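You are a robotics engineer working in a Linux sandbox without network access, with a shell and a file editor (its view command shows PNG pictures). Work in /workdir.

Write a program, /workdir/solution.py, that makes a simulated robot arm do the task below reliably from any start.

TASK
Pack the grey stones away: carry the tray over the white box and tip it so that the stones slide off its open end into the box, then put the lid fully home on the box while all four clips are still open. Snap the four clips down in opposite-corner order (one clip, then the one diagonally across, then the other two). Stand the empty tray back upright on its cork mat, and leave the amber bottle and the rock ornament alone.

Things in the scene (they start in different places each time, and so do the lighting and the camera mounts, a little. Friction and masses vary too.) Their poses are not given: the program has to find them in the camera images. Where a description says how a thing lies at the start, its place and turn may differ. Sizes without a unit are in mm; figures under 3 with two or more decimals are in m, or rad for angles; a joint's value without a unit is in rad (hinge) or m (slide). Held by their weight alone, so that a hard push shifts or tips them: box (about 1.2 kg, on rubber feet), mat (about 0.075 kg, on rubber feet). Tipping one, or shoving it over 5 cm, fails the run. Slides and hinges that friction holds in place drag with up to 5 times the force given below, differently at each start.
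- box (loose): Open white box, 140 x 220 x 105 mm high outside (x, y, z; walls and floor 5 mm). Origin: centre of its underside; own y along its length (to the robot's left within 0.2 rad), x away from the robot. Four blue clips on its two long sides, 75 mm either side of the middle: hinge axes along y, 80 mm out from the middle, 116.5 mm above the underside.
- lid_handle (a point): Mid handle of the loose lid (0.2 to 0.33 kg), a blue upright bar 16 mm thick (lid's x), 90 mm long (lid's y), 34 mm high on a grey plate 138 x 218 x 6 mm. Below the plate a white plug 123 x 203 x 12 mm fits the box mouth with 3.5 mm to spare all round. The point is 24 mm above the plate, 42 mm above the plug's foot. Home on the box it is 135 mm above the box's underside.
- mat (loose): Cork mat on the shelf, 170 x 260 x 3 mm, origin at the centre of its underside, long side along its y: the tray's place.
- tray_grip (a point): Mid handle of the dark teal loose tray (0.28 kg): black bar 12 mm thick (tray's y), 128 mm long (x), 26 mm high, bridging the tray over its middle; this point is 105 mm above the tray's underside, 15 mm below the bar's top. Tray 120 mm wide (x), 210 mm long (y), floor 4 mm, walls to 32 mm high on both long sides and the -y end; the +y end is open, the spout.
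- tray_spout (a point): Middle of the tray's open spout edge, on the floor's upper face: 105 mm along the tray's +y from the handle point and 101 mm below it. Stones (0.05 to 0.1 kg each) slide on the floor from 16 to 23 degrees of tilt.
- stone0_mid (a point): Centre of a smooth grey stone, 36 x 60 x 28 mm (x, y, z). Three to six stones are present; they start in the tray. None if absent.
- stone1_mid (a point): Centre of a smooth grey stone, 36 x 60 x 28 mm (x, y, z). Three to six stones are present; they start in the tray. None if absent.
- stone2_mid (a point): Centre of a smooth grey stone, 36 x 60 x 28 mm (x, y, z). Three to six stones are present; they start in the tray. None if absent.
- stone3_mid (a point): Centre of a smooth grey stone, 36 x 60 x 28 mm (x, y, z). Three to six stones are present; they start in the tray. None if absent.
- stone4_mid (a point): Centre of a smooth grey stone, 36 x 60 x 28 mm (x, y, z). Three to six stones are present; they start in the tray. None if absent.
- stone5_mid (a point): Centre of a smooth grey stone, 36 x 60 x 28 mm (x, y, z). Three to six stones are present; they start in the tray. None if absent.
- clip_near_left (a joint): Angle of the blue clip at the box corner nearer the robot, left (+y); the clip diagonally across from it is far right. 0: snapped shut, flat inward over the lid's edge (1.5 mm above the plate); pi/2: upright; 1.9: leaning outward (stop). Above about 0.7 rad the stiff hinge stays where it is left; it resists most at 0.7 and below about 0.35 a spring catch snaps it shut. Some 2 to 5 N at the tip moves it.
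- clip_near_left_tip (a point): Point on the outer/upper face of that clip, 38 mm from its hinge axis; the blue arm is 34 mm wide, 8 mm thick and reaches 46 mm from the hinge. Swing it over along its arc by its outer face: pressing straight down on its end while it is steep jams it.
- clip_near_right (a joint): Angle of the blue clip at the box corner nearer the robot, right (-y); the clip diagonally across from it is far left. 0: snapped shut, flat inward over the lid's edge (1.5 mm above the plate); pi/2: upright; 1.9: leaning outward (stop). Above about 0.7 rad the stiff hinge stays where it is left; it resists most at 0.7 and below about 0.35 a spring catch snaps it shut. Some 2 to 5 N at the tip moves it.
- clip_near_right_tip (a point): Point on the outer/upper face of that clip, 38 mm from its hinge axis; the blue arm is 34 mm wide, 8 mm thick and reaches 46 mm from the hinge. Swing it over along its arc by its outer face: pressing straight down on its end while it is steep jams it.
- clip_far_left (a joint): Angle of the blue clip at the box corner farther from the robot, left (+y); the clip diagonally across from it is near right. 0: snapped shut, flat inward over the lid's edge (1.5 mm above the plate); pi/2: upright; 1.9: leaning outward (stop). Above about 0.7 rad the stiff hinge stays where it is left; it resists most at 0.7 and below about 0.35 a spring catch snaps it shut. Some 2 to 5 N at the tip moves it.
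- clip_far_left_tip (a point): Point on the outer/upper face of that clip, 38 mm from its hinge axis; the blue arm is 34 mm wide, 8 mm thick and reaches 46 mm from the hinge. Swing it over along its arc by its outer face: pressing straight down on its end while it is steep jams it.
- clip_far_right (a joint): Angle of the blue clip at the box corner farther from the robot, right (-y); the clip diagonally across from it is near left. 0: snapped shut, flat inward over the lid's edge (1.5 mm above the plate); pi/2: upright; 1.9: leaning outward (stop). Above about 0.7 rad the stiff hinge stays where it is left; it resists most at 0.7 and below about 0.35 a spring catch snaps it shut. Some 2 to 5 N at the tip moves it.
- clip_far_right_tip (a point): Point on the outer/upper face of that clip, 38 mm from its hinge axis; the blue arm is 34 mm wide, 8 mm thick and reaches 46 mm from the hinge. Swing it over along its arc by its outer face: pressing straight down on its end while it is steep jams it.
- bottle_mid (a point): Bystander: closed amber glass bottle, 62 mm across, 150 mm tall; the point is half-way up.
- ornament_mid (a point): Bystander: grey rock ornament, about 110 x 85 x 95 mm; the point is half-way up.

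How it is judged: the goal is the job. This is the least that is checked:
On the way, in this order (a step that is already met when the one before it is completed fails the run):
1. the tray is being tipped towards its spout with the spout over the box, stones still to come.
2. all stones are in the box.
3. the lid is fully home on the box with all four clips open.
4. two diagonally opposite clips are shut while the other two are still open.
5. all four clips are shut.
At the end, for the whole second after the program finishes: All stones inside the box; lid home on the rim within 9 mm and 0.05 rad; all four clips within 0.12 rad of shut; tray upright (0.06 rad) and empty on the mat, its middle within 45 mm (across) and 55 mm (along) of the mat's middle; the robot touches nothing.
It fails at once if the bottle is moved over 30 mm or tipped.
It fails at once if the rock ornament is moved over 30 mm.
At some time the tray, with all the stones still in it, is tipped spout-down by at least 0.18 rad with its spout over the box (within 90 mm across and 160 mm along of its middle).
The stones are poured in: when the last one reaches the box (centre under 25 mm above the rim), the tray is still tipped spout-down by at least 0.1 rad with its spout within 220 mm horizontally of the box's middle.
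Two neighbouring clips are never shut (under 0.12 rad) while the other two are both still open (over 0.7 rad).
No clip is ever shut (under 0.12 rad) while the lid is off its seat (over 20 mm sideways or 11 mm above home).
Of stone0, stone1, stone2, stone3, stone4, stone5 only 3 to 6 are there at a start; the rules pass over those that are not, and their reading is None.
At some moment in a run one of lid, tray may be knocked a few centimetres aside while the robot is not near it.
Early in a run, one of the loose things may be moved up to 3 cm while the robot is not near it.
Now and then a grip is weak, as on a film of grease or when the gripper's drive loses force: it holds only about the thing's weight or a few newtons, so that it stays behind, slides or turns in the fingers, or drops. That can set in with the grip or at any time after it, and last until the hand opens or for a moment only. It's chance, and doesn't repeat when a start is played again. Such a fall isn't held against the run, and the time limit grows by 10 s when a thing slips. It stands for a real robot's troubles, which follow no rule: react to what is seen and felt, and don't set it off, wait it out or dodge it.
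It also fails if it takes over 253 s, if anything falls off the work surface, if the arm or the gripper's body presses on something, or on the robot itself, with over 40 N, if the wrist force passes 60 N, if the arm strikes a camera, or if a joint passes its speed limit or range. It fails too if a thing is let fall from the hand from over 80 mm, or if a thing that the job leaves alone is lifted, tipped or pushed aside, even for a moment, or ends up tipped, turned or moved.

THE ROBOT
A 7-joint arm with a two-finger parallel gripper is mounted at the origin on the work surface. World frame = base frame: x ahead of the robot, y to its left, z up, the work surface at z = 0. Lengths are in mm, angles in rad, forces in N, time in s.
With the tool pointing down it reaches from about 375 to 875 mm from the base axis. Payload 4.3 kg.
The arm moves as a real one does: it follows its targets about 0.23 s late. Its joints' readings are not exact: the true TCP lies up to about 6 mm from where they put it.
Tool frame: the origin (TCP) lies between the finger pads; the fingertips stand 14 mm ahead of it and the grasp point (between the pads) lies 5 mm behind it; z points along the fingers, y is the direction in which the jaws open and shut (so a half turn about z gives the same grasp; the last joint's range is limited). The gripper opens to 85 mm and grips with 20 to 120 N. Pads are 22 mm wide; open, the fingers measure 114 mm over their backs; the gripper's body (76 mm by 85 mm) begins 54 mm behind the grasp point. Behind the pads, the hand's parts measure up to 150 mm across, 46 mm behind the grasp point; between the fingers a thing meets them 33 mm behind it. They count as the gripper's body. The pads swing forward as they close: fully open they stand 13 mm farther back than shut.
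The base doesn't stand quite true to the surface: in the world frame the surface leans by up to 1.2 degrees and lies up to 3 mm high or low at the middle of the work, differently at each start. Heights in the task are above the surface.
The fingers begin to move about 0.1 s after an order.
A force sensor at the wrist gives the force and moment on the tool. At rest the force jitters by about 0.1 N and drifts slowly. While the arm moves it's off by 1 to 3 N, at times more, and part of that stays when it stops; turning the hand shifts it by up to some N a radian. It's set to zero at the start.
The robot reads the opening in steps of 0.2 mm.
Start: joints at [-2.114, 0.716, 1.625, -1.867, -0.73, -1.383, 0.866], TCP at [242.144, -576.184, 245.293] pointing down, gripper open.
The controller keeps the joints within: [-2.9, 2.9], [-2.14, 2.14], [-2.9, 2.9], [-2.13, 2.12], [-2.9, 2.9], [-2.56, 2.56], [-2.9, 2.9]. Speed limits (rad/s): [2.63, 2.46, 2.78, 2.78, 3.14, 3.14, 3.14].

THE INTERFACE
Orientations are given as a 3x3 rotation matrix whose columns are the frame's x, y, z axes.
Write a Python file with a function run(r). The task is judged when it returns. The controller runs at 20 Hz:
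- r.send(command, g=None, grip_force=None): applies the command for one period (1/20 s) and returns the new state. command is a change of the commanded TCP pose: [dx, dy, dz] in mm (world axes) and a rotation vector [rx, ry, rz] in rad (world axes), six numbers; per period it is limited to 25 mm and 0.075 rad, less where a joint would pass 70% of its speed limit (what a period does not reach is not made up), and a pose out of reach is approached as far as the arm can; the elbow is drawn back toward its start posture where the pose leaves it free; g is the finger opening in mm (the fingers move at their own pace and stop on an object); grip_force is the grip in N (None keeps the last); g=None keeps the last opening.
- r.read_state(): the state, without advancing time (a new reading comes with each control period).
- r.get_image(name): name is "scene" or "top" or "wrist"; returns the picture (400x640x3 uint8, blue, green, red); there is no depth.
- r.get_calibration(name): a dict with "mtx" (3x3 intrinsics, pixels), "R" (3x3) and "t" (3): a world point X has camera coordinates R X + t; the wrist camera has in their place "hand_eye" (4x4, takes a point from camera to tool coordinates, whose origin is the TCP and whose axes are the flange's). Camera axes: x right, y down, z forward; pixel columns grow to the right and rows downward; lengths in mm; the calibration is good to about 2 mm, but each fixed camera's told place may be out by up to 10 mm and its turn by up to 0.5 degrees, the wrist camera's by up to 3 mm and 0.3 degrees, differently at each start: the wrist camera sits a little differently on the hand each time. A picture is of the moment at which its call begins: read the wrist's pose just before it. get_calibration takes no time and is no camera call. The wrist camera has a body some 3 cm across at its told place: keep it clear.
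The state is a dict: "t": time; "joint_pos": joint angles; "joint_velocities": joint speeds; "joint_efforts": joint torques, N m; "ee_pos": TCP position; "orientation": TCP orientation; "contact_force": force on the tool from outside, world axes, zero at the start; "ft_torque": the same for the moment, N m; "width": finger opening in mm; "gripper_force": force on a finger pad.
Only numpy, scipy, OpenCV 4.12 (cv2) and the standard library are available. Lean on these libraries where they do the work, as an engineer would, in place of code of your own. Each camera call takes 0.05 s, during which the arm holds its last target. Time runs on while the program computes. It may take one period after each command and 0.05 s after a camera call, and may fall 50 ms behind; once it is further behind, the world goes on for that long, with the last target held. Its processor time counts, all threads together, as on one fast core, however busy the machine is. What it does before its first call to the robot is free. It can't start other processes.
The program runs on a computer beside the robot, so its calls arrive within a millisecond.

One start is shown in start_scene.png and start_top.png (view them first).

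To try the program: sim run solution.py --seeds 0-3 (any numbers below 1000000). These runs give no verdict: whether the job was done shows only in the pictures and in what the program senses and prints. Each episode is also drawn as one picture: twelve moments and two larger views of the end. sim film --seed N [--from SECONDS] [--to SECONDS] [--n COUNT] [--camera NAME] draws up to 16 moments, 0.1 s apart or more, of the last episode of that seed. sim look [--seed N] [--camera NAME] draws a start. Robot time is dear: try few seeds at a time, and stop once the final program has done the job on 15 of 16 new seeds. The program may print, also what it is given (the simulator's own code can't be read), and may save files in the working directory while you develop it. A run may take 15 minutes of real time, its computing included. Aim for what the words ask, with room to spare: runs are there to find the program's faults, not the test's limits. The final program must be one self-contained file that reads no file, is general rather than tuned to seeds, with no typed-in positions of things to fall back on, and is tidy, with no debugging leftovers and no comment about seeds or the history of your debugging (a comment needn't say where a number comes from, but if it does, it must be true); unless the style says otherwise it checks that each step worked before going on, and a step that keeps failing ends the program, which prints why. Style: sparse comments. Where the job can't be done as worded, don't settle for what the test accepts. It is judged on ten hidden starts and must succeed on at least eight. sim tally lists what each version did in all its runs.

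View /workdir/start_scene.png

View /workdir/start_top.png

```bash
cd /workdir; ls -la; sim --help; sim run --help; sim film --help; sim look --help; nproc; python3 -V
```

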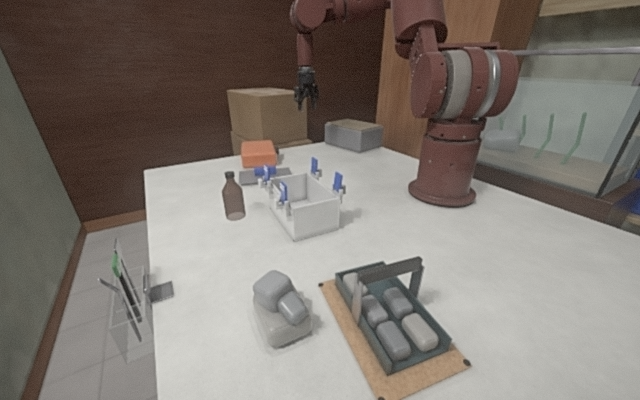

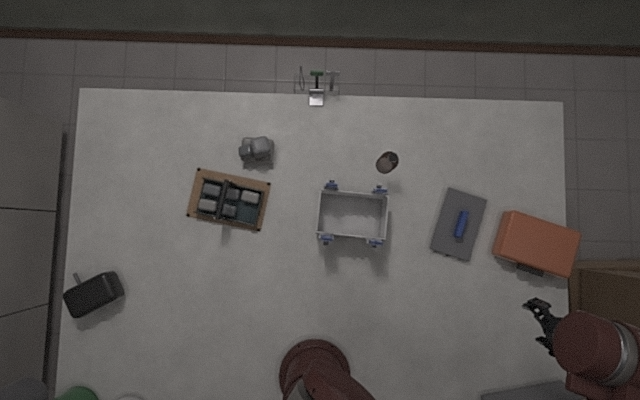

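```text
total 684
drwxr-xr-x  3 agent agent   4096 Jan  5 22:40 .
drwxr-xr-x 23 root  root    4096 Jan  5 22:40 ..
drwxr-xr-x  2 agent agent   4096 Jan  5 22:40 pics
-rw-r--r--  1 agent agent 345348 Jan  1  1970 start_scene.png
-rw-r--r--  1 agent agent 336133 Jan  1  1970 start_top.png
usage: sim [-h] {run,look,film,tally} ...

positional arguments:
  {run,look,film,tally}

options:
  -h, --help            show this help message and exit
usage: sim run [-h] [--seeds SEEDS] [--film] program

positional arguments:
  program

options:
  -h, --help     show this help message and exit
  --seeds SEEDS
  --film
usage: sim film [-h] [--seed SEED] [--from START] [--to STOP] [--n N]
                [--camera CAMERA]

options:
  -h, --help       show this help message and exit
  --seed SEED
  --from START
  --to STOP
  --n N
  --camera CAMERA
usage: sim look [-h] [--seed SEED] [--camera CAMERA]

options:
  -h, --help       show this help message and exit
  --seed SEED
  --camera CAMERA
4
Python 3.13.15
```

```bash
cd /workdir; for s in 0 1 2 3 4 5; do for c in top scene; do sim look --seed $s --camera $c; done; done; sim look --seed 0 --camera wrist; ls pics; sim tally
```

```text
picture: /workdir/pics/look_1.png
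picture: /workdir/pics/look_2.png
picture: /workdir/pics/look_3.png
picture: /workdir/pics/look_4.png
picture: /workdir/pics/look_5.png
picture: /workdir/pics/look_6.png
picture: /workdir/pics/look_7.png
picture: /workdir/pics/look_8.png
picture: /workdir/pics/look_9.png
picture: /workdir/pics/look_10.png
picture: /workdir/pics/look_11.png
picture: /workdir/pics/look_12.png
picture: /workdir/pics/look_13.png
look_1.png
look_10.png
look_11.png
look_12.png
look_13.png
look_2.png
look_3.png
look_4.png
look_5.png
look_6.png
look_7.png
look_8.png
look_9.png
no runs yet
```

```bash
cd /workdir; python3 -c "
import cv2,numpy as np
I=[cv2.imread(f'pics/look_{i}.png') for i in range(1,14)]
print(I[0].shape)
cv2.imwrite('m_top.png',np.vstack([np.hstack(I[0+k*4:4+k*4:2]) for k in range(3)]))
cv2.imwrite('m_scene.png',np.vstack([np.hstack(I[1+k*4:4+k*4:2]) for k in range(3)]))
"; python3 -c "import matplotlib; print('mpl')"; python3 -c "import mujoco"
```

View /workdir/m_top.png

View /workdir/m_scene.png

View /workdir/pics/look_13.png

```text
(400, 640, 3)
Traceback (most recent call last):
  File "<string>", line 1, in <module>
    import matplotlib; print('mpl')
    ^^^^^^^^^^^^^^^^^
ModuleNotFoundError: No module named 'matplotlib'
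```

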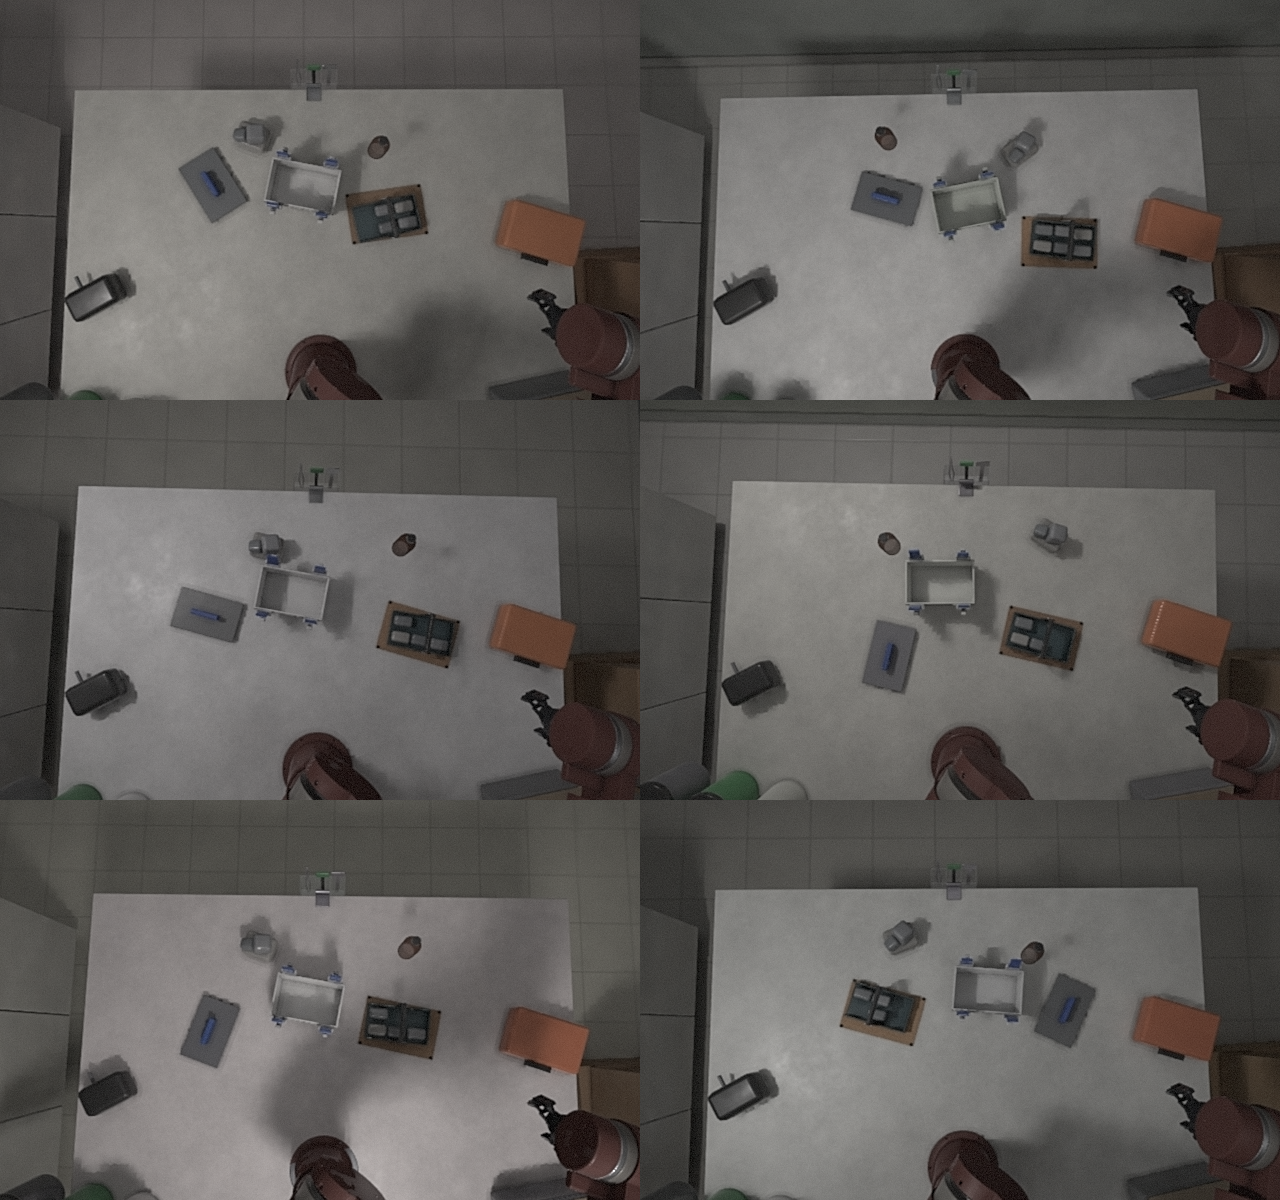

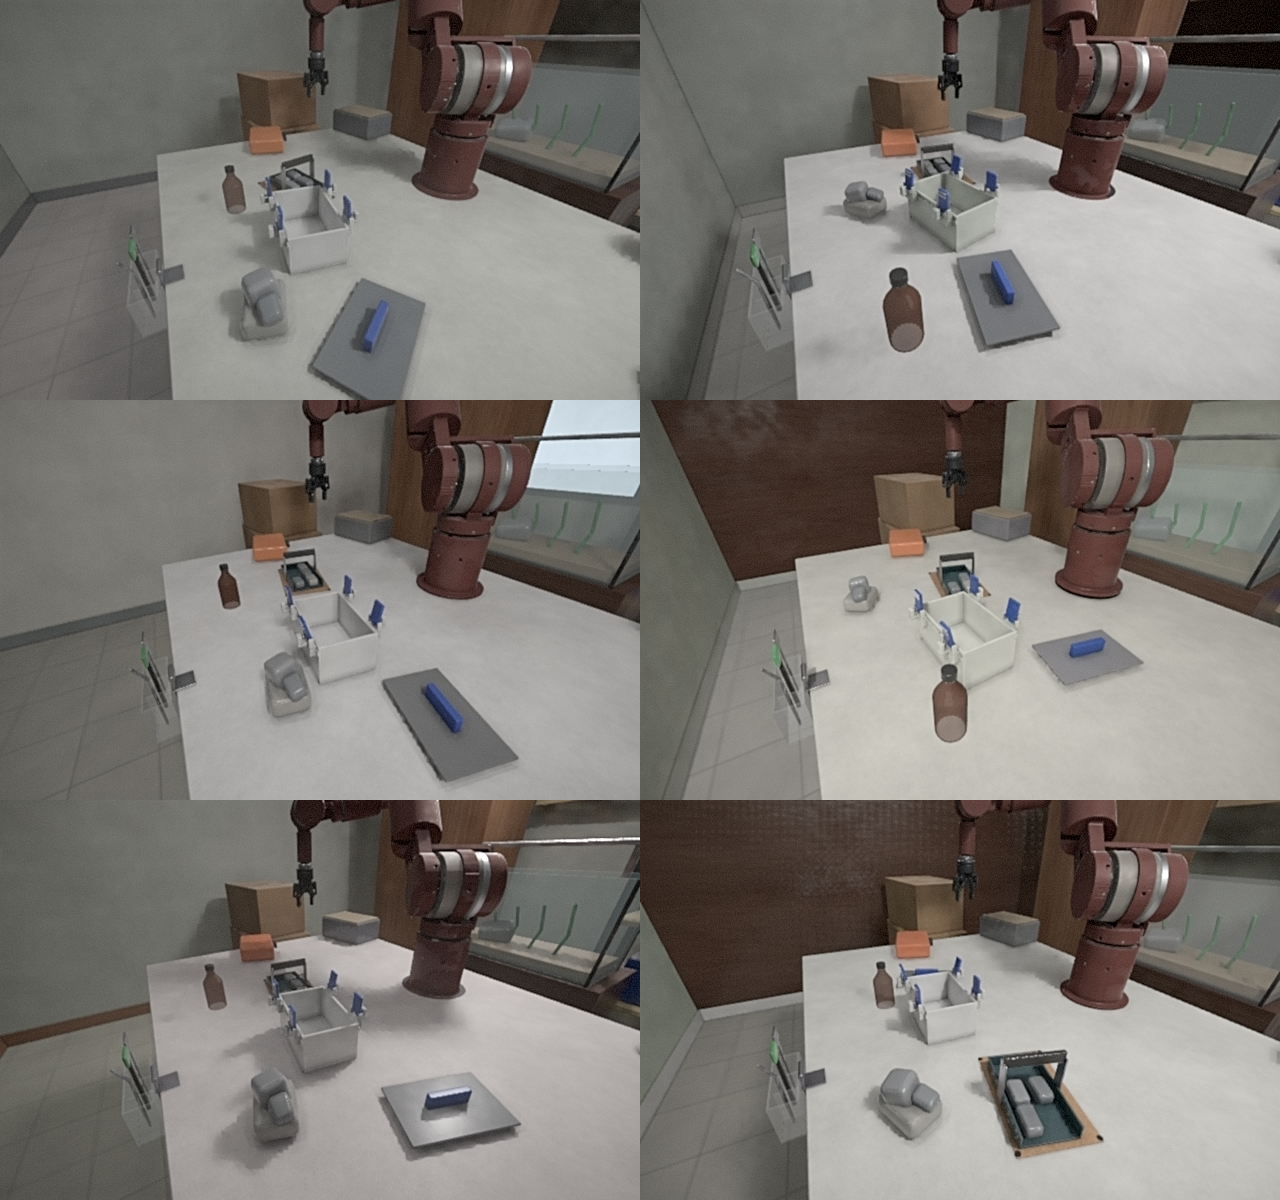

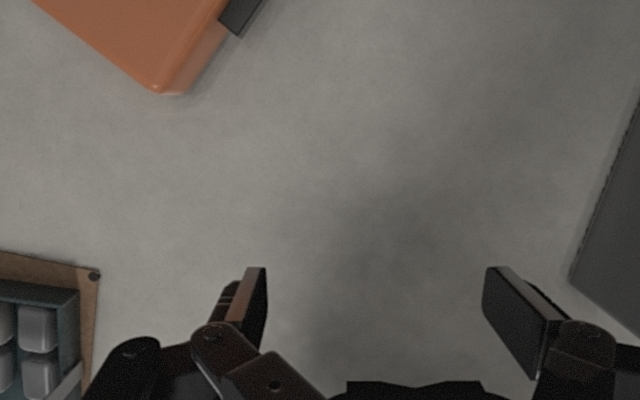

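```bash
cd /workdir; mkdir -p d; cat > probe0.py <<'E'
import numpy as np, pickle
def run(r):
    np.set_printoptions(precision=3,suppress=True)
    s=r.read_state(); print(s)
    for n in ['top','scene','wrist']:
        c=r.get_calibration(n); print(n,c)
        if 'R' in c: print(-np.array(c['R']).T@np.array(c['t']))
E
sim run probe0.py --seeds 0; for s in 6 7 8 9 10 11 12 13 14 15 16 17; do sim look --seed $s --camera top; done;  ls pics
```

```text
seed 0: ran (1.3 s)
  peaks (forces smoothed over 0.04 s; joint_speed as a share of its limit): {'wrist_N': 0.02, 'joint_speed': 0.0}
  printed:
    {'t': 0.0, 'joint_pos': array([-2.114,  0.716,  1.624, -1.867, -0.73 , -1.383,  0.866]), 'joint_velocities': array([-0.002, -0.001, -0.002, -0.   ,  0.001,  0.003,  0.   ]), 'joint_efforts': array([ -0.084, -87.085,  20.701,  24.026,  -1.699,   0.013,   0.012]), 'ee_pos': array([ 242.003, -576.021,  244.913]), 'orientation': array([[ 0.387, -0.922, -0.   ],
           [-0.922, -0.387,  0.001],
           [-0.001, -0.   , -1.   ]]), 'contact_force': array([0., 0., 0.]), 'ft_torque': array([-0.002, -0.001, -0.003]), 'gripper_force': 0.0, 'width': 85.49}
    top {'mtx': array([[369.022,   0.   , 318.048],
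           [  0.   , 369.022, 199.811],
           [  0.   ,   0.   ,   1.   ]]), 'R': array([[-0.01 , -1.   , -0.009],
           [-0.997,  0.011, -0.074],
           [ 0.074,  0.008, -0.997]]), 't': array([  12.753,  567.394, 1216.384])}
    [ 476.033   -3.738 1255.017]
    scene {'mtx': array([[271.566,   0.   , 318.415],
           [  0.   , 271.566, 198.697],
           [  0.   ,   0.   ,   1.   ]]), 'R': array([[-0.878,  0.478,  0.017],
           [ 0.235,  0.462, -0.855],
           [-0.416, -0.747, -0.518]]), 't': array([ 465.985,  -43.979, 1029.402])}
    [848.087 566.843 488.037]
    wrist {'mtx': array([[364.991,   0.   , 322.798],
           [  0.   , 364.991, 199.359],
           [  0.   ,   0.   ,   1.   ]]), 'hand_eye': array([[   0.001,   -0.958,   -0.287,   72.465],
           [   1.   ,    0.   ,    0.001,  -20.357],
           [  -0.001,   -0.287,    0.958, -128.174],
           [   0.   ,    0.   ,    0.   ,    1.   ]])}
1 run
picture: /workdir/pics/look_14.png
picture: /workdir/pics/look_15.png
picture: /workdir/pics/look_16.png
picture: /workdir/pics/look_17.png
picture: /workdir/pics/look_18.png
picture: /workdir/pics/look_19.png
picture: /workdir/pics/look_20.png
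picture: /workdir/pics/look_21.png
picture: /workdir/pics/look_22.png
picture: /workdir/pics/look_23.png
picture: /workdir/pics/look_24.png
picture: /workdir/pics/look_25.png
look_1.png
look_10.png
look_11.png
look_12.png
look_13.png
look_14.png
look_15.png
look_16.png
look_17.png
look_18.png
look_19.png
look_2.png
look_20.png
look_21.png
look_22.png
look_23.png
look_24.png
look_25.png
look_3.png
look_4.png
look_5.png
look_6.png
look_7.png
look_8.png
look_9.png
```

```bash
cd /workdir; python3 -c "
import cv2,numpy as np
I=[cv2.resize(cv2.imread(f'pics/look_{i}.png')[90:320,130:520],None,fx=1.4,fy=1.4,interpolation=cv2.INTER_CUBIC) for i in range(14,26)]
cv2.imwrite('m_top.png',cv2.convertScaleAbs(np.vstack([np.hstack(I[k*3:3+k*3]) for k in range(4)]),alpha=1.5))
"
```

View /workdir/m_top.png

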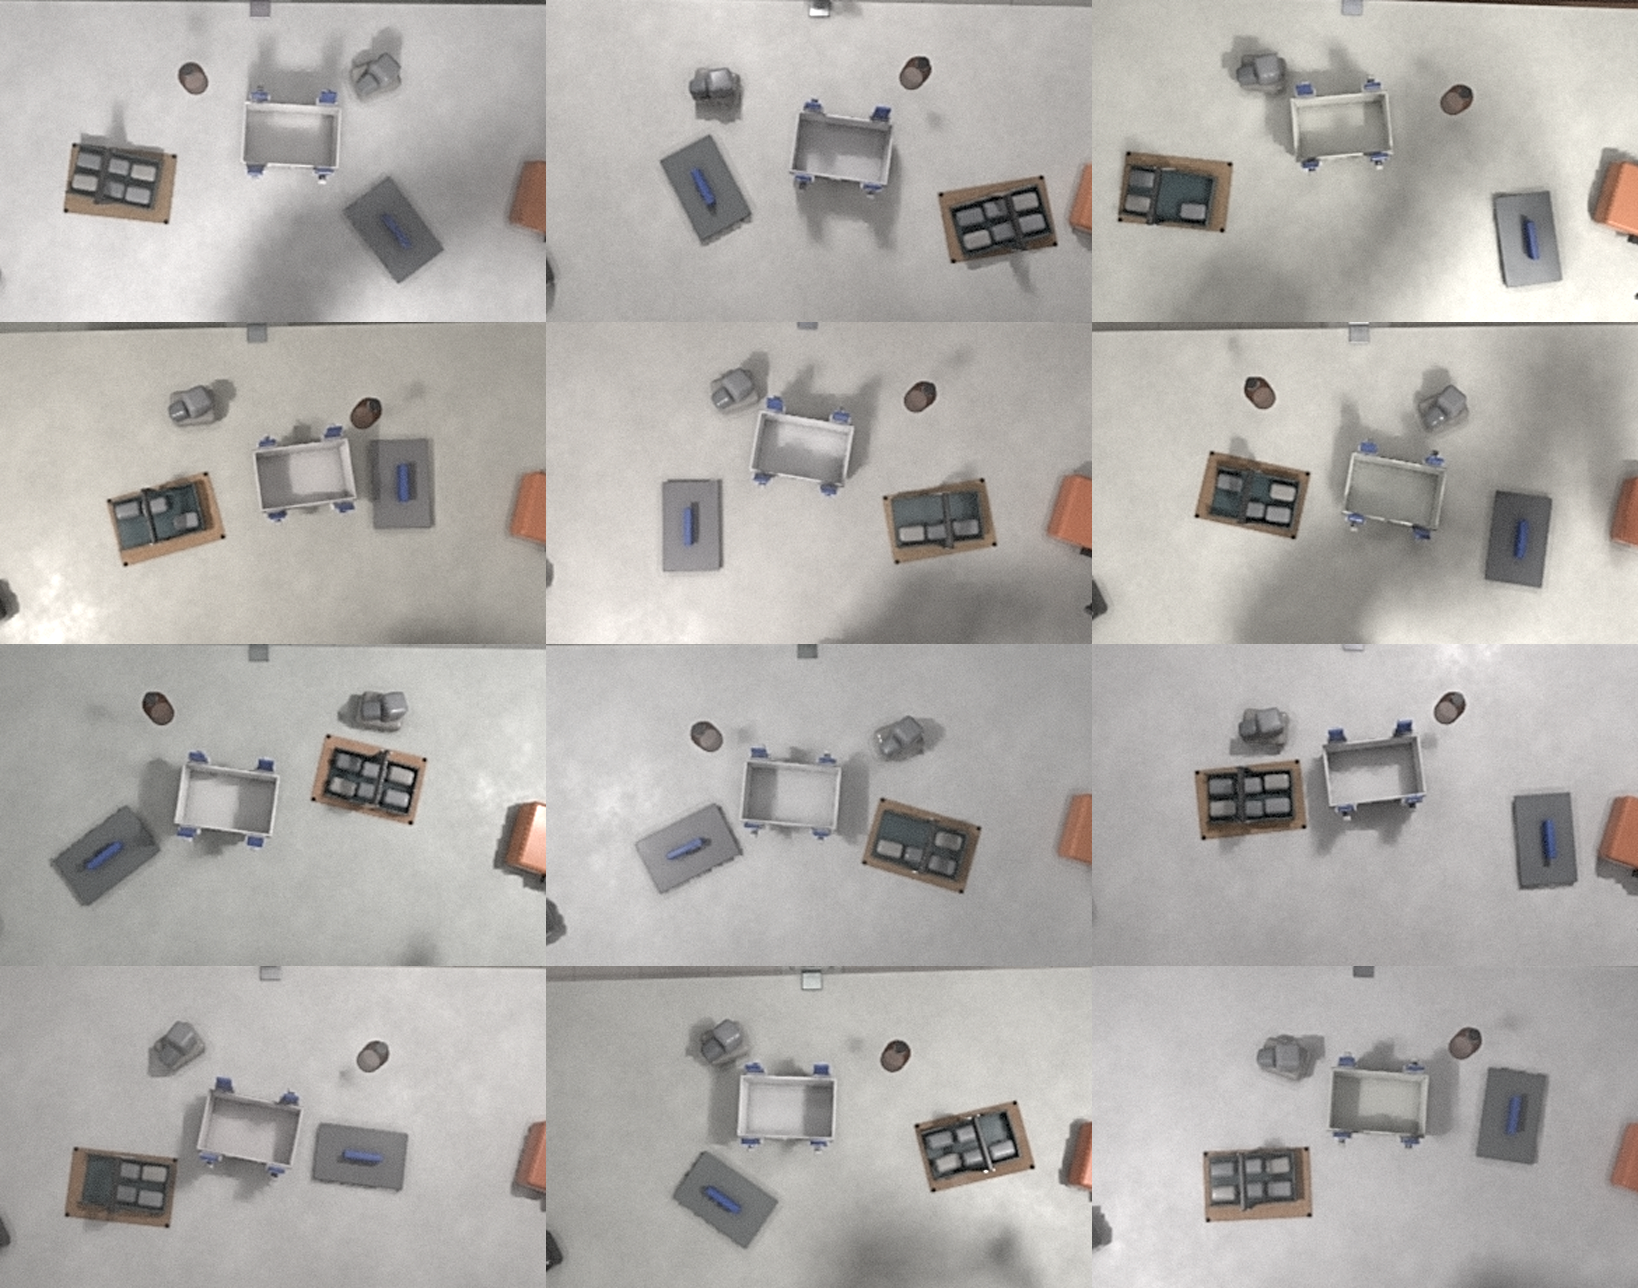

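```bash
cd /workdir; cat > probe1.py <<'E'
import numpy as np, pickle, cv2, time
from scipy.spatial.transform import Rotation as Rot
def down(y): return np.array([[np.cos(y),np.sin(y),0],[np.sin(y),-np.cos(y),0],[0,0,-1.]])
def run(r):
    cal={n:r.get_calibration(n) for n in ['top','scene','wrist']}
    s=r.read_state(); st=dict(p=s['ee_pos'].copy(),R=s['orientation'].copy()); log=[]; shots=[]
    def step(p,R,g=None):
        s=r.send(np.r_[p-st['p'],Rot.from_matrix(R@st['R'].T).as_rotvec()],g); st.update(p=p,R=R); log.append((p,R,s))
    def move(p,R,g=None):
        p=np.array(p,float);p0,R0=st['p'],st['R']; w=Rot.from_matrix(R@R0.T).as_rotvec()
        n=int(max(np.linalg.norm(p-p0)/13,np.linalg.norm(w)/.04,10))
        for i in range(1,n+1):
            u=i/n;u=u*u*(3-2*u); step(p0+(p-p0)*u,Rot.from_rotvec(w*u).as_matrix()@R0,g)
        for i in range(12): step(p,R)
    def shot(tag):
        s=r.read_state(); shots.append((tag,s,{n:r.get_image(n) for n in ['wrist','top','scene']}))
    shot('start'); im=shots[0][2]['top'].astype(float); c=cal['top']
    def back(u,z):
        o=-c['R'].T@c['t']; d=c['R'].T@np.linalg.solve(c['mtx'],[u[0],u[1],1]); return o+d*(z-o[2])/d[2]
    im=cv2.GaussianBlur(im,(0,0),1);b,g,rr=im.transpose(2,0,1)
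    m=((b-rr)/(b+rr+10)>.17).astype('u1'); m[:110]=0;m[310:]=0
    n,l,stt,cen=cv2.connectedComponentsWithStats(cv2.dilate(m,np.ones((3,3))))
    k=1+np.argmax(np.hypot(stt[1:,2],stt[1:,3])); lid=back(cen[k],45)
    P=np.array([back(u[::-1],45)[:2] for u in np.argwhere(l==k)]); v=np.linalg.svd(P-P.mean(0))[2][0]; ly=np.arctan(v[1]/v[0])
    C=np.array([back(cen[i],135) for i in range(1,n) if i!=k]); box=(C.min(0)+C.max(0))/2
    m=((rr-b)/(b+rr+10)>.2).astype('u1'); m[:160]=0;m[310:]=0;m[:,485:]=0
    U=np.argwhere(m)[:,::-1]; mat=back((np.percentile(U,10,0)+np.percentile(U,90,0))/2,3)
    print(lid,ly,box,mat)
    def view(tag,o,yaw,z,g=None,dx=-25):
        R=down(yaw); move(np.r_[o[:2],z]+R@[dx,20,0],R,g); shot(tag)
    move(st['p']+[0,0,60],st['R'])
    view('box',box,0,290); view('box',box,1.57,330)
    view('tray',mat,0,290); view('tray',mat,0,200); view('lid',lid,ly,290);view('lid',lid,ly,200,g=0)
    pickle.dump((cal,shots,log),open('d/p1_%d.pkl'%int(abs(cal['top']['t'][0])*1000),'wb'))
E
sim run probe1.py --seeds 4-6; ls d
```

```text
seed 4: stopped at 0.15 s: the program stopped with an error, or used up its computing time (0.15 s)
  peaks (forces smoothed over 0.04 s; joint_speed as a share of its limit): {'wrist_N': 0.01, 'joint_speed': 0.0}
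  printed:
    Traceback (most recent call last):
      File "/workdir/probe1.py", line 25, in run
        C=np.array([back(cen[i],135) for i in range(1,n) if i!=k]); box=(C.min(0)+C.max(0))/2
                                                                         ~~~~~^^^
    ValueError: zero-size array to reduction operation minimum which has no identity
seed 5: ran (16.2 s)
  peaks (forces smoothed over 0.04 s; joint_speed as a share of its limit): {'wrist_N': 1.17, 'joint_speed': 0.68}
  printed:
    [ 511.66524641 -348.40012655   45.        ] -0.4550294386246686 [660.46695429 -92.73620462 135.        ] [491.24295928 163.63740605   3.        ]
seed 6: stopped at 0.15 s: the program stopped with an error, or used up its computing time (0.15 s)
  peaks (forces smoothed over 0.04 s; joint_speed as a share of its limit): {'wrist_N': 0.02, 'joint_speed': 0.0}
  printed:
    Traceback (most recent call last):
      File "/workdir/probe1.py", line 25, in run
        C=np.array([back(cen[i],135) for i in range(1,n) if i!=k]); box=(C.min(0)+C.max(0))/2
                                                                         ~~~~~^^^
    ValueError: zero-size array to reduction operation minimum which has no identity
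seed 5 drawn, picture: /workdir/pics/film_4_5.png
3 run
p1_19444.pkl
```

```bash
cd /workdir; python3 -c "
import cv2,numpy as np,pickle
np.set_printoptions(precision=3,suppress=True,linewidth=200)
cal,shots,log=pickle.load(open('d/p1_19444.pkl','rb'))
I=[s[2]['wrist'] for s in shots[1:]]
cv2.imwrite('m.png',np.vstack([np.hstack(I[k*2:2+k*2]) for k in range(3)]))
for p,R,s in log[::6]: print(round(s['t'],2),p,s['ee_pos']-p,s['joint_pos'],s['contact_force'],s['width'],s['gripper_force'])
O=[]
for i in [1,3,9,11,14,16]:
  im=cv2.imread(f'pics/look_{i}.png')[90:320,130:600].astype('f4'); im/=np.median(im.reshape(-1,3),0)
  im=cv2.GaussianBlur(im,(0,0),.8);b,g,r=im.transpose(2,0,1); s=b+g+r+.15
  O.append(np.clip(np.dstack([(b-np.maximum(r,g))/s*2500,(np.minimum(g,b)-r)/s*3500,(r-b)/s*1000]),0,255).astype('u1'))
cv2.imwrite('m2.png',cv2.resize(np.vstack([np.hstack(O[k*2:2+k*2]) for k in range(3)]),None,fx=1.6,fy=1.6))
"
```

View /workdir/m.png

View /workdir/m2.png

```text
0.2 [ 242.006 -576.011  246.586] [ 0.004 -0.009 -1.679] [-2.114  0.716  1.624 -1.867 -0.73  -1.383  0.866] [-0.092 -0.104  0.173] 85.49 0.0
0.5 [ 242.006 -576.011  291.946] [ -0.428   2.234 -37.398] [-2.119  0.705  1.636 -1.854 -0.711 -1.402  0.854] [-0.767  0.889 -1.865] 85.49 0.0
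0.8 [ 242.006 -576.011  304.906] [ 1.443 -2.043 -3.196] [-2.142  0.653  1.681 -1.787 -0.658 -1.462  0.824] [0.354 0.713 0.377] 85.49 0.0
1.1 [ 242.006 -576.011  304.906] [-0.628  0.102 -0.385] [-2.144  0.649  1.683 -1.782 -0.649 -1.472  0.817] [ 0.052 -0.422  0.359] 85.49 0.0
1.4 [ 246.808 -570.357  304.724] [-4.937 -5.883  0.523] [-2.144  0.649  1.684 -1.78  -0.648 -1.472  0.816] [ 0.151 -0.674  0.005] 85.49 0.0
1.7 [ 281.297 -529.748  303.418] [-28.943 -34.11    1.887] [-2.142  0.642  1.704 -1.8   -0.635 -1.464  0.815] [-1.211 -0.329 -0.063] 85.49 0.0
2.0 [ 340.234 -460.354  301.185] [-43.33  -51.819   2.69 ] [-2.106  0.605  1.771 -1.882 -0.6   -1.427  0.815] [ 0.444 -0.526  1.77 ] 85.49 0.0
2.3 [ 413.14  -374.511  298.423] [-52.618 -63.623   2.746] [-2.012  0.579  1.846 -1.956 -0.566 -1.394  0.815] [-0.264 -1.56  -0.155] 85.49 0.0
2.6 [ 489.54  -284.556  295.528] [-55.614 -65.819   3.204] [-1.835  0.574  1.879 -1.986 -0.557 -1.383  0.815] [ 1.025 -0.441  1.523] 85.49 0.0
2.9 [ 558.954 -202.825  292.899] [-51.33  -54.043   1.658] [-1.59   0.606  1.85  -1.964 -0.59  -1.402  0.796] [ 1.469 -0.83  -0.49 ] 85.49 0.0
3.2 [ 610.906 -141.655  290.93 ] [-38.223 -36.821   1.892] [-1.346  0.666  1.784 -1.882 -0.653 -1.452  0.753] [ 2.07  -1.568  3.101] 85.49 0.0
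3.5 [ 634.917 -113.384  290.021] [-17.366  -9.763   1.287] [-1.171  0.719  1.73  -1.796 -0.708 -1.5    0.702] [-0.851 -0.823 -0.731] 85.49 0.0
3.8 [ 635.467 -112.736  290.   ] [-1.657  2.958  0.821] [-1.111  0.737  1.701 -1.754 -0.731 -1.519  0.675] [ 0.273 -0.718 -0.259] 85.49 0.0
4.1 [ 635.467 -112.736  290.   ] [-1.063 -1.939 -0.467] [-1.11   0.737  1.689 -1.748 -0.732 -1.52   0.668] [-0.169 -0.302  0.373] 85.49 0.0
4.55 [ 637.495 -112.962  291.804] [-1.741 -0.464 -1.005] [-1.105  0.731  1.682 -1.744 -0.729 -1.516  0.654] [-0.511 -0.592  0.077] 85.49 0.0
4.85 [ 644.183 -113.708  297.751] [-5.701  0.144 -4.105] [-1.102  0.742  1.691 -1.731 -0.735 -1.533  0.538] [-1.744  0.826 -0.679] 85.49 0.0
5.15 [ 653.656 -114.765  306.175] [-7.38   0.918 -6.071] [-1.094  0.778  1.727 -1.7   -0.765 -1.586  0.291] [1.58  0.681 0.732] 85.49 0.0
5.45 [ 663.947 -115.912  315.327] [-7.809  1.19  -6.684] [-1.08   0.821  1.766 -1.658 -0.802 -1.651 -0.038] [-0.249  0.131 -2.148] 85.49 0.0
5.75 [ 673.092 -116.932  323.459] [-6.741  1.296 -5.944] [-1.06   0.856  1.797 -1.612 -0.836 -1.711 -0.385] [0.387 1.04  0.308] 85.49 0.0
6.05 [ 679.125 -117.605  328.824] [-4.208  1.175 -3.823] [-1.041  0.876  1.811 -1.571 -0.859 -1.752 -0.682] [ 0.841 -1.358 -0.081] 85.49 0.0
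6.35 [ 680.447 -117.752  330.   ] [0.227 2.789 0.054] [-1.028  0.879  1.811 -1.545 -0.864 -1.764 -0.859] [ 0.55  -0.776 -0.356] 85.49 0.0
6.65 [ 680.447 -117.752  330.   ] [-0.386 -1.088 -0.16 ] [-1.024  0.862  1.784 -1.54  -0.855 -1.754 -0.904] [ 0.878 -0.328  0.006] 85.49 0.0
7.1 [ 678.815 -115.76   329.695] [ 1.59  -2.534  0.708] [-1.02   0.838  1.751 -1.536 -0.833 -1.728 -0.923] [ 0.284 -0.701 -0.082] 85.49 0.0
7.4 [657.105 -89.268 325.641] [ 20.507 -18.154   5.   ] [-1.02   0.814  1.737 -1.554 -0.804 -1.694 -0.864] [ 1.091 -3.242  0.884] 85.49 0.0
7.7 [617.456 -40.885 318.237] [ 33.5   -32.305   8.048] [-1.04   0.728  1.723 -1.663 -0.717 -1.594 -0.62 ] [ 0.738 -2.105 -0.099] 85.49 0.0
8.0 [569.227  17.968 309.231] [ 39.609 -39.577   9.952] [-1.059  0.593  1.719 -1.809 -0.59  -1.447 -0.254] [ 1.806  0.099 -1.404] 85.49 0.0
8.3 [521.777  75.87  300.37 ] [ 38.051 -40.841   9.521] [-1.063  0.424  1.719 -1.944 -0.438 -1.286  0.133] [0.595 0.953 1.213] 85.49 0.0
8.6 [484.468 121.398 293.403] [ 29.955 -31.818   8.379] [-1.038  0.251  1.713 -2.039 -0.275 -1.148  0.456] [0.266 2.592 1.32 ] 85.49 0.0
8.9 [466.658 143.131 290.078] [ 15.038 -14.025   5.315] [-0.981  0.127  1.677 -2.089 -0.15  -1.067  0.671] [0.581 0.238 0.651] 85.49 0.0
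9.2 [466.243 143.637 290.   ] [ 2.694 -0.407  2.094] [-0.943  0.091  1.648 -2.105 -0.109 -1.043  0.75 ] [ 0.045 -0.501  0.099] 85.49 0.0
9.5 [466.243 143.637 290.   ] [ 0.768 -0.566  0.593] [-0.942  0.091  1.647 -2.108 -0.105 -1.041  0.758] [ 0.022 -0.834  0.072] 85.49 0.0
9.95 [466.243 143.637 245.   ] [-0.066  2.161 41.704] [-0.903  0.098  1.608 -2.114 -0.113 -1.031  0.764] [-0.879  0.101  0.459] 85.49 0.0
10.25 [466.243 143.637 200.   ] [ 2.371 -0.189 46.279] [-0.517  0.187  1.135 -2.122 -0.201 -0.941  0.746] [-0.062 -1.872 -0.949] 85.49 0.0
10.55 [466.243 143.637 200.   ] [-1.629  4.315 21.261] [-0.347  0.237  0.945 -2.123 -0.236 -0.891  0.737] [-0.32   0.119  0.088] 85.49 0.0
11.0 [466.27  142.67  200.174] [ 1.253  0.921 21.07 ] [-0.347  0.237  0.936 -2.123 -0.244 -0.887  0.734] [ 0.003 -0.214  0.152] 85.49 0.0
11.3 [467.449 101.18  207.657] [ 0.594 35.218 14.063] [-0.351  0.233  0.923 -2.123 -0.24  -0.887  0.71 ] [-0.52   1.664 -0.509] 85.49 0.0
11.6 [469.918  14.263 223.333] [-0.009 66.728  8.191] [-0.431  0.197  0.869 -2.123 -0.192 -0.893  0.602] [0.123 2.193 0.599] 85.49 0.0
11.9 [473.059 -96.276 243.27 ] [-2.214 82.863  4.289] [-0.581  0.17   0.798 -2.093 -0.152 -0.933  0.442] [-0.148 -2.384 -0.059] 85.49 0.0
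12.2 [ 476.25  -208.632  263.534] [-1.882 84.684  6.325] [-0.747  0.185  0.723 -1.999 -0.145 -1.002  0.293] [ 1.401 -1.502  2.127] 85.49 0.0
12.5 [ 478.874 -301.     280.193] [-2.321 69.04   8.375] [-0.912  0.247  0.7   -1.864 -0.176 -1.088  0.206] [ 0.108 -0.413  0.519] 85.49 0.0
12.8 [ 480.311 -351.575  289.314] [-2.305 36.272 13.637] [-1.07   0.316  0.766 -1.746 -0.232 -1.171  0.189] [ 0.911 -0.844  0.347] 85.49 0.0
13.1 [ 480.419 -355.378  290.   ] [-1.7    3.459 19.126] [-1.171  0.353  0.854 -1.698 -0.277 -1.216  0.208] [-0.438  0.252 -0.503] 85.49 0.0
13.4 [ 480.419 -355.378  290.   ] [ 3.846  0.841 23.609] [-1.234  0.357  0.949 -1.703 -0.304 -1.229  0.24 ] [0.034 0.044 0.119] 85.49 0.0
13.85 [ 480.419 -355.378  258.32 ] [ 0.348  0.386 51.351] [-1.298  0.365  1.036 -1.73  -0.328 -1.236  0.277] [-0.235 -0.191  1.199] 73.13 0.0
14.15 [ 480.419 -355.378  200.   ] [ 0.131  0.714 58.068] [-1.314  0.424  1.07  -1.822 -0.409 -1.14   0.35 ] [-1.902  0.199  1.223] 28.222 0.0
14.45 [ 480.419 -355.378  200.   ] [-0.126  1.927 21.655] [-1.328  0.478  1.095 -1.878 -0.474 -1.083  0.409] [ 0.099 -0.096 -0.216] 0.0 0.0
14.75 [ 480.419 -355.378  200.   ] [ 2.228  0.25  23.058] [-1.353  0.481  1.132 -1.889 -0.493 -1.082  0.432] [-0.187 -0.002  0.038] 0.0 0.0
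```

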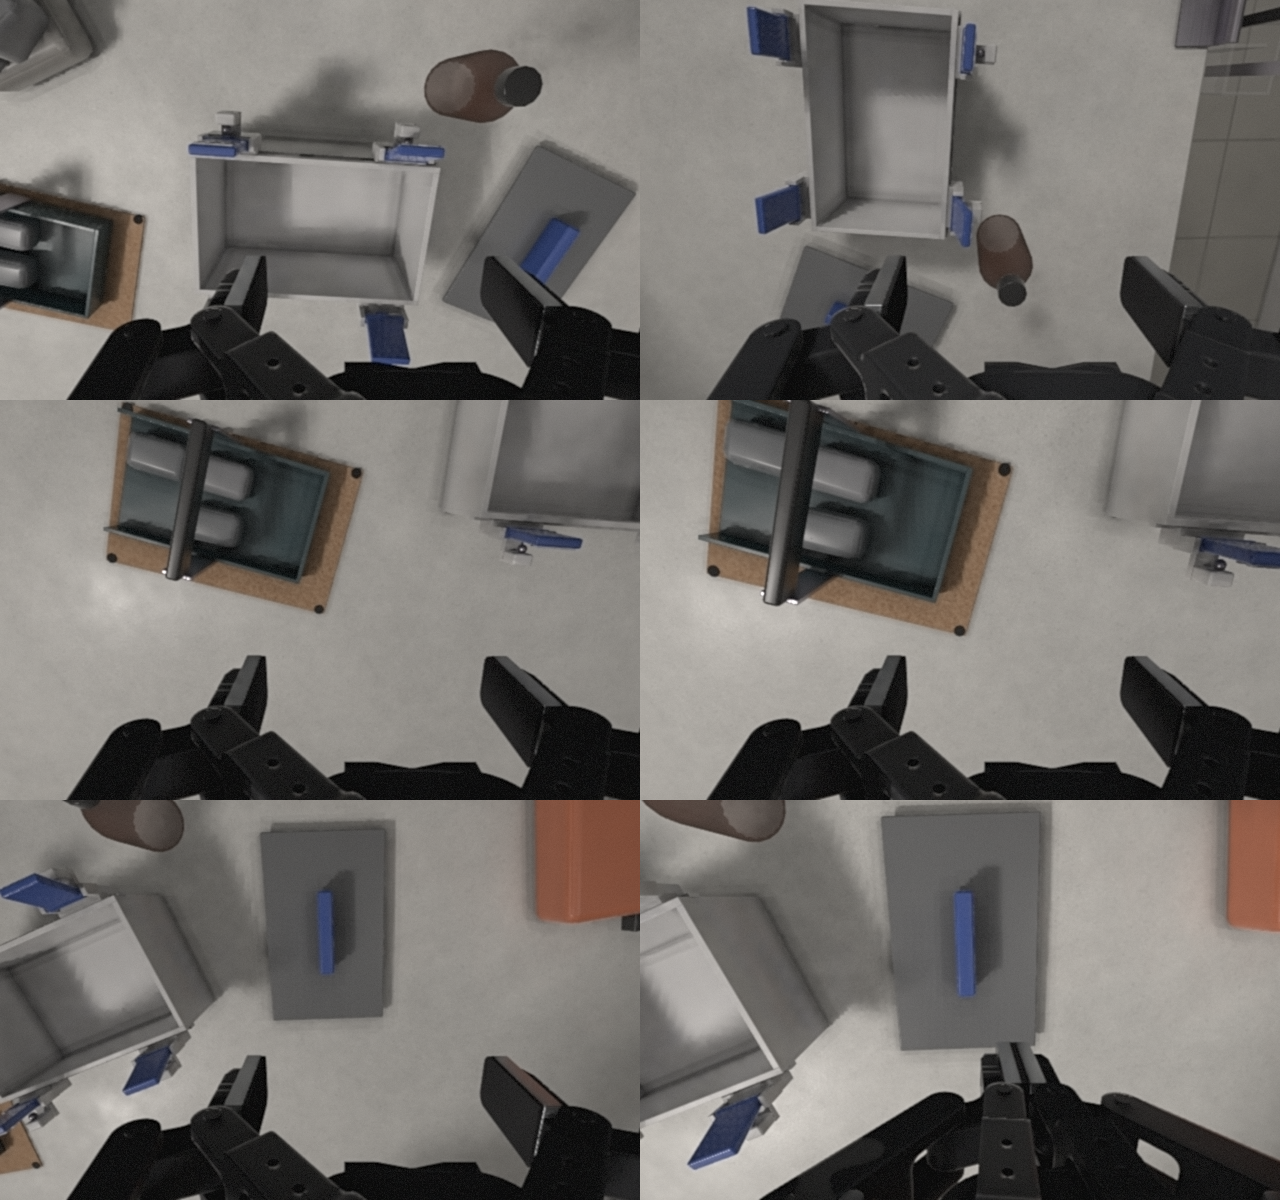

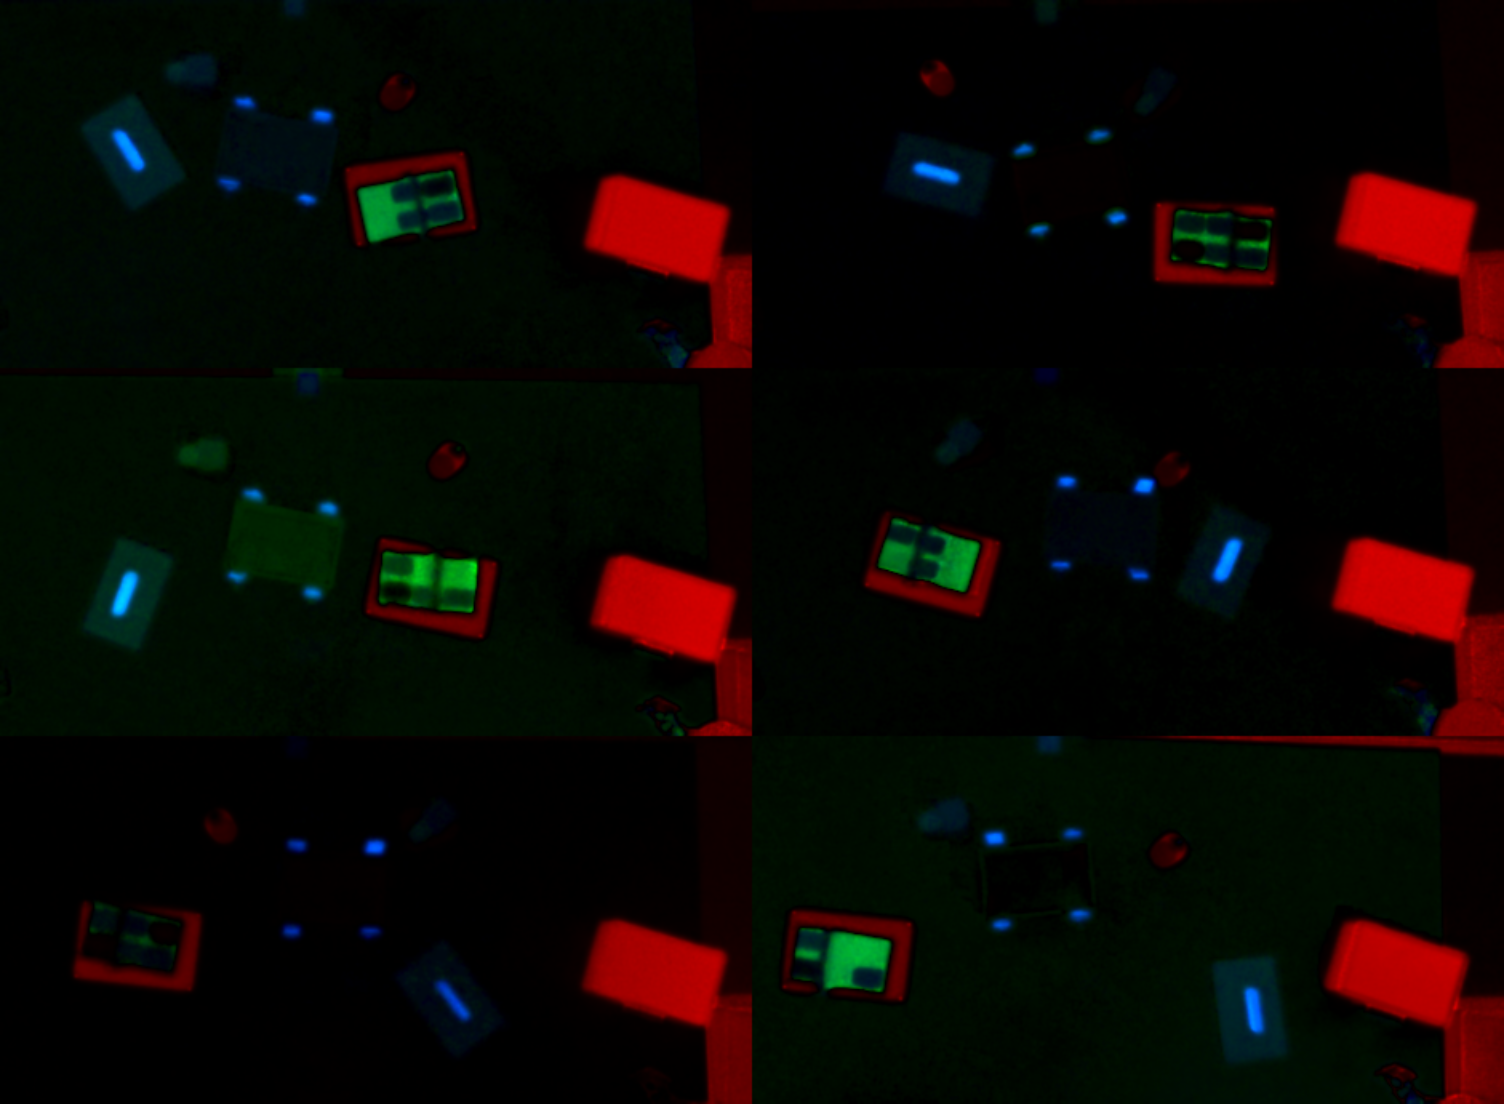

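```bash
cd /workdir; cat > kin.py <<'E'
import numpy as np,pickle,itertools
from scipy.spatial.transform import Rotation as Rot
np.set_printoptions(precision=3,suppress=True,linewidth=200)
cal,shots,log=pickle.load(open('d/p1_19444.pkl','rb'))
Q=np.array([s['joint_pos'] for _,_,s in log]);P=np.array([s['ee_pos'] for _,_,s in log]);RR=np.array([s['orientation'] for _,_,s in log])
res=[]
for sg in itertools.product([1,-1],repeat=6):
    sg=(1,)+sg; R=np.tile(np.eye(3),(len(Q),1,1)); Rs=[R]
    for i in range(7):
        ax=np.array([0,0,1.] if i%2==0 else [0,1.,0])*sg[i]; R=R@Rot.from_rotvec(Q[:,i:i+1]*ax).as_matrix(); Rs.append(R)
    E=R.transpose(0,2,1)@RR; res.append((E.std(0).max(),sg,E.mean(0),Rs))
res.sort(key=lambda a:a[0])
for e,sg,E,Rs in res[:3]:
    print(e,sg,E)
e,sg,E,Rs=res[0]
A=np.concatenate(Rs,2).reshape(-1,24); x=np.linalg.lstsq(A,P.ravel(),rcond=1e-6)[0]; print(x.reshape(8,3),np.abs(A@x-P.ravel()).max())
E
python3 kin.py
```

View /workdir/pics/film_4_5.png

```text
2.7646583810480224e-15 (1, 1, 1, -1, 1, -1, 1) [[-1. -0.  0.]
 [ 0. -1. -0.]
 [-0.  0.  1.]]
0.006644800034416729 (1, -1, 1, 1, 1, 1, 1) [[-1.    -0.    -0.004]
 [ 0.    -1.     0.002]
 [-0.004  0.002  1.   ]]
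0.23153893435236342 (1, 1, 1, 1, -1, 1, 1) [[-0.948 -0.197 -0.004]
 [ 0.184 -0.964  0.023]
 [ 0.003  0.026  0.965]]
[[  0.      0.    182.325]
 [  0.     55.25  182.325]
 [ -0.     55.25  246.055]
 [  0.    -45.    246.055]
 [  0.    -45.    195.63 ]
 [ -0.    -34.6   195.63 ]
 [  0.    -34.6   179.43 ]
 [ -0.      0.    179.43 ]] 1.5916157281026244e-12
```

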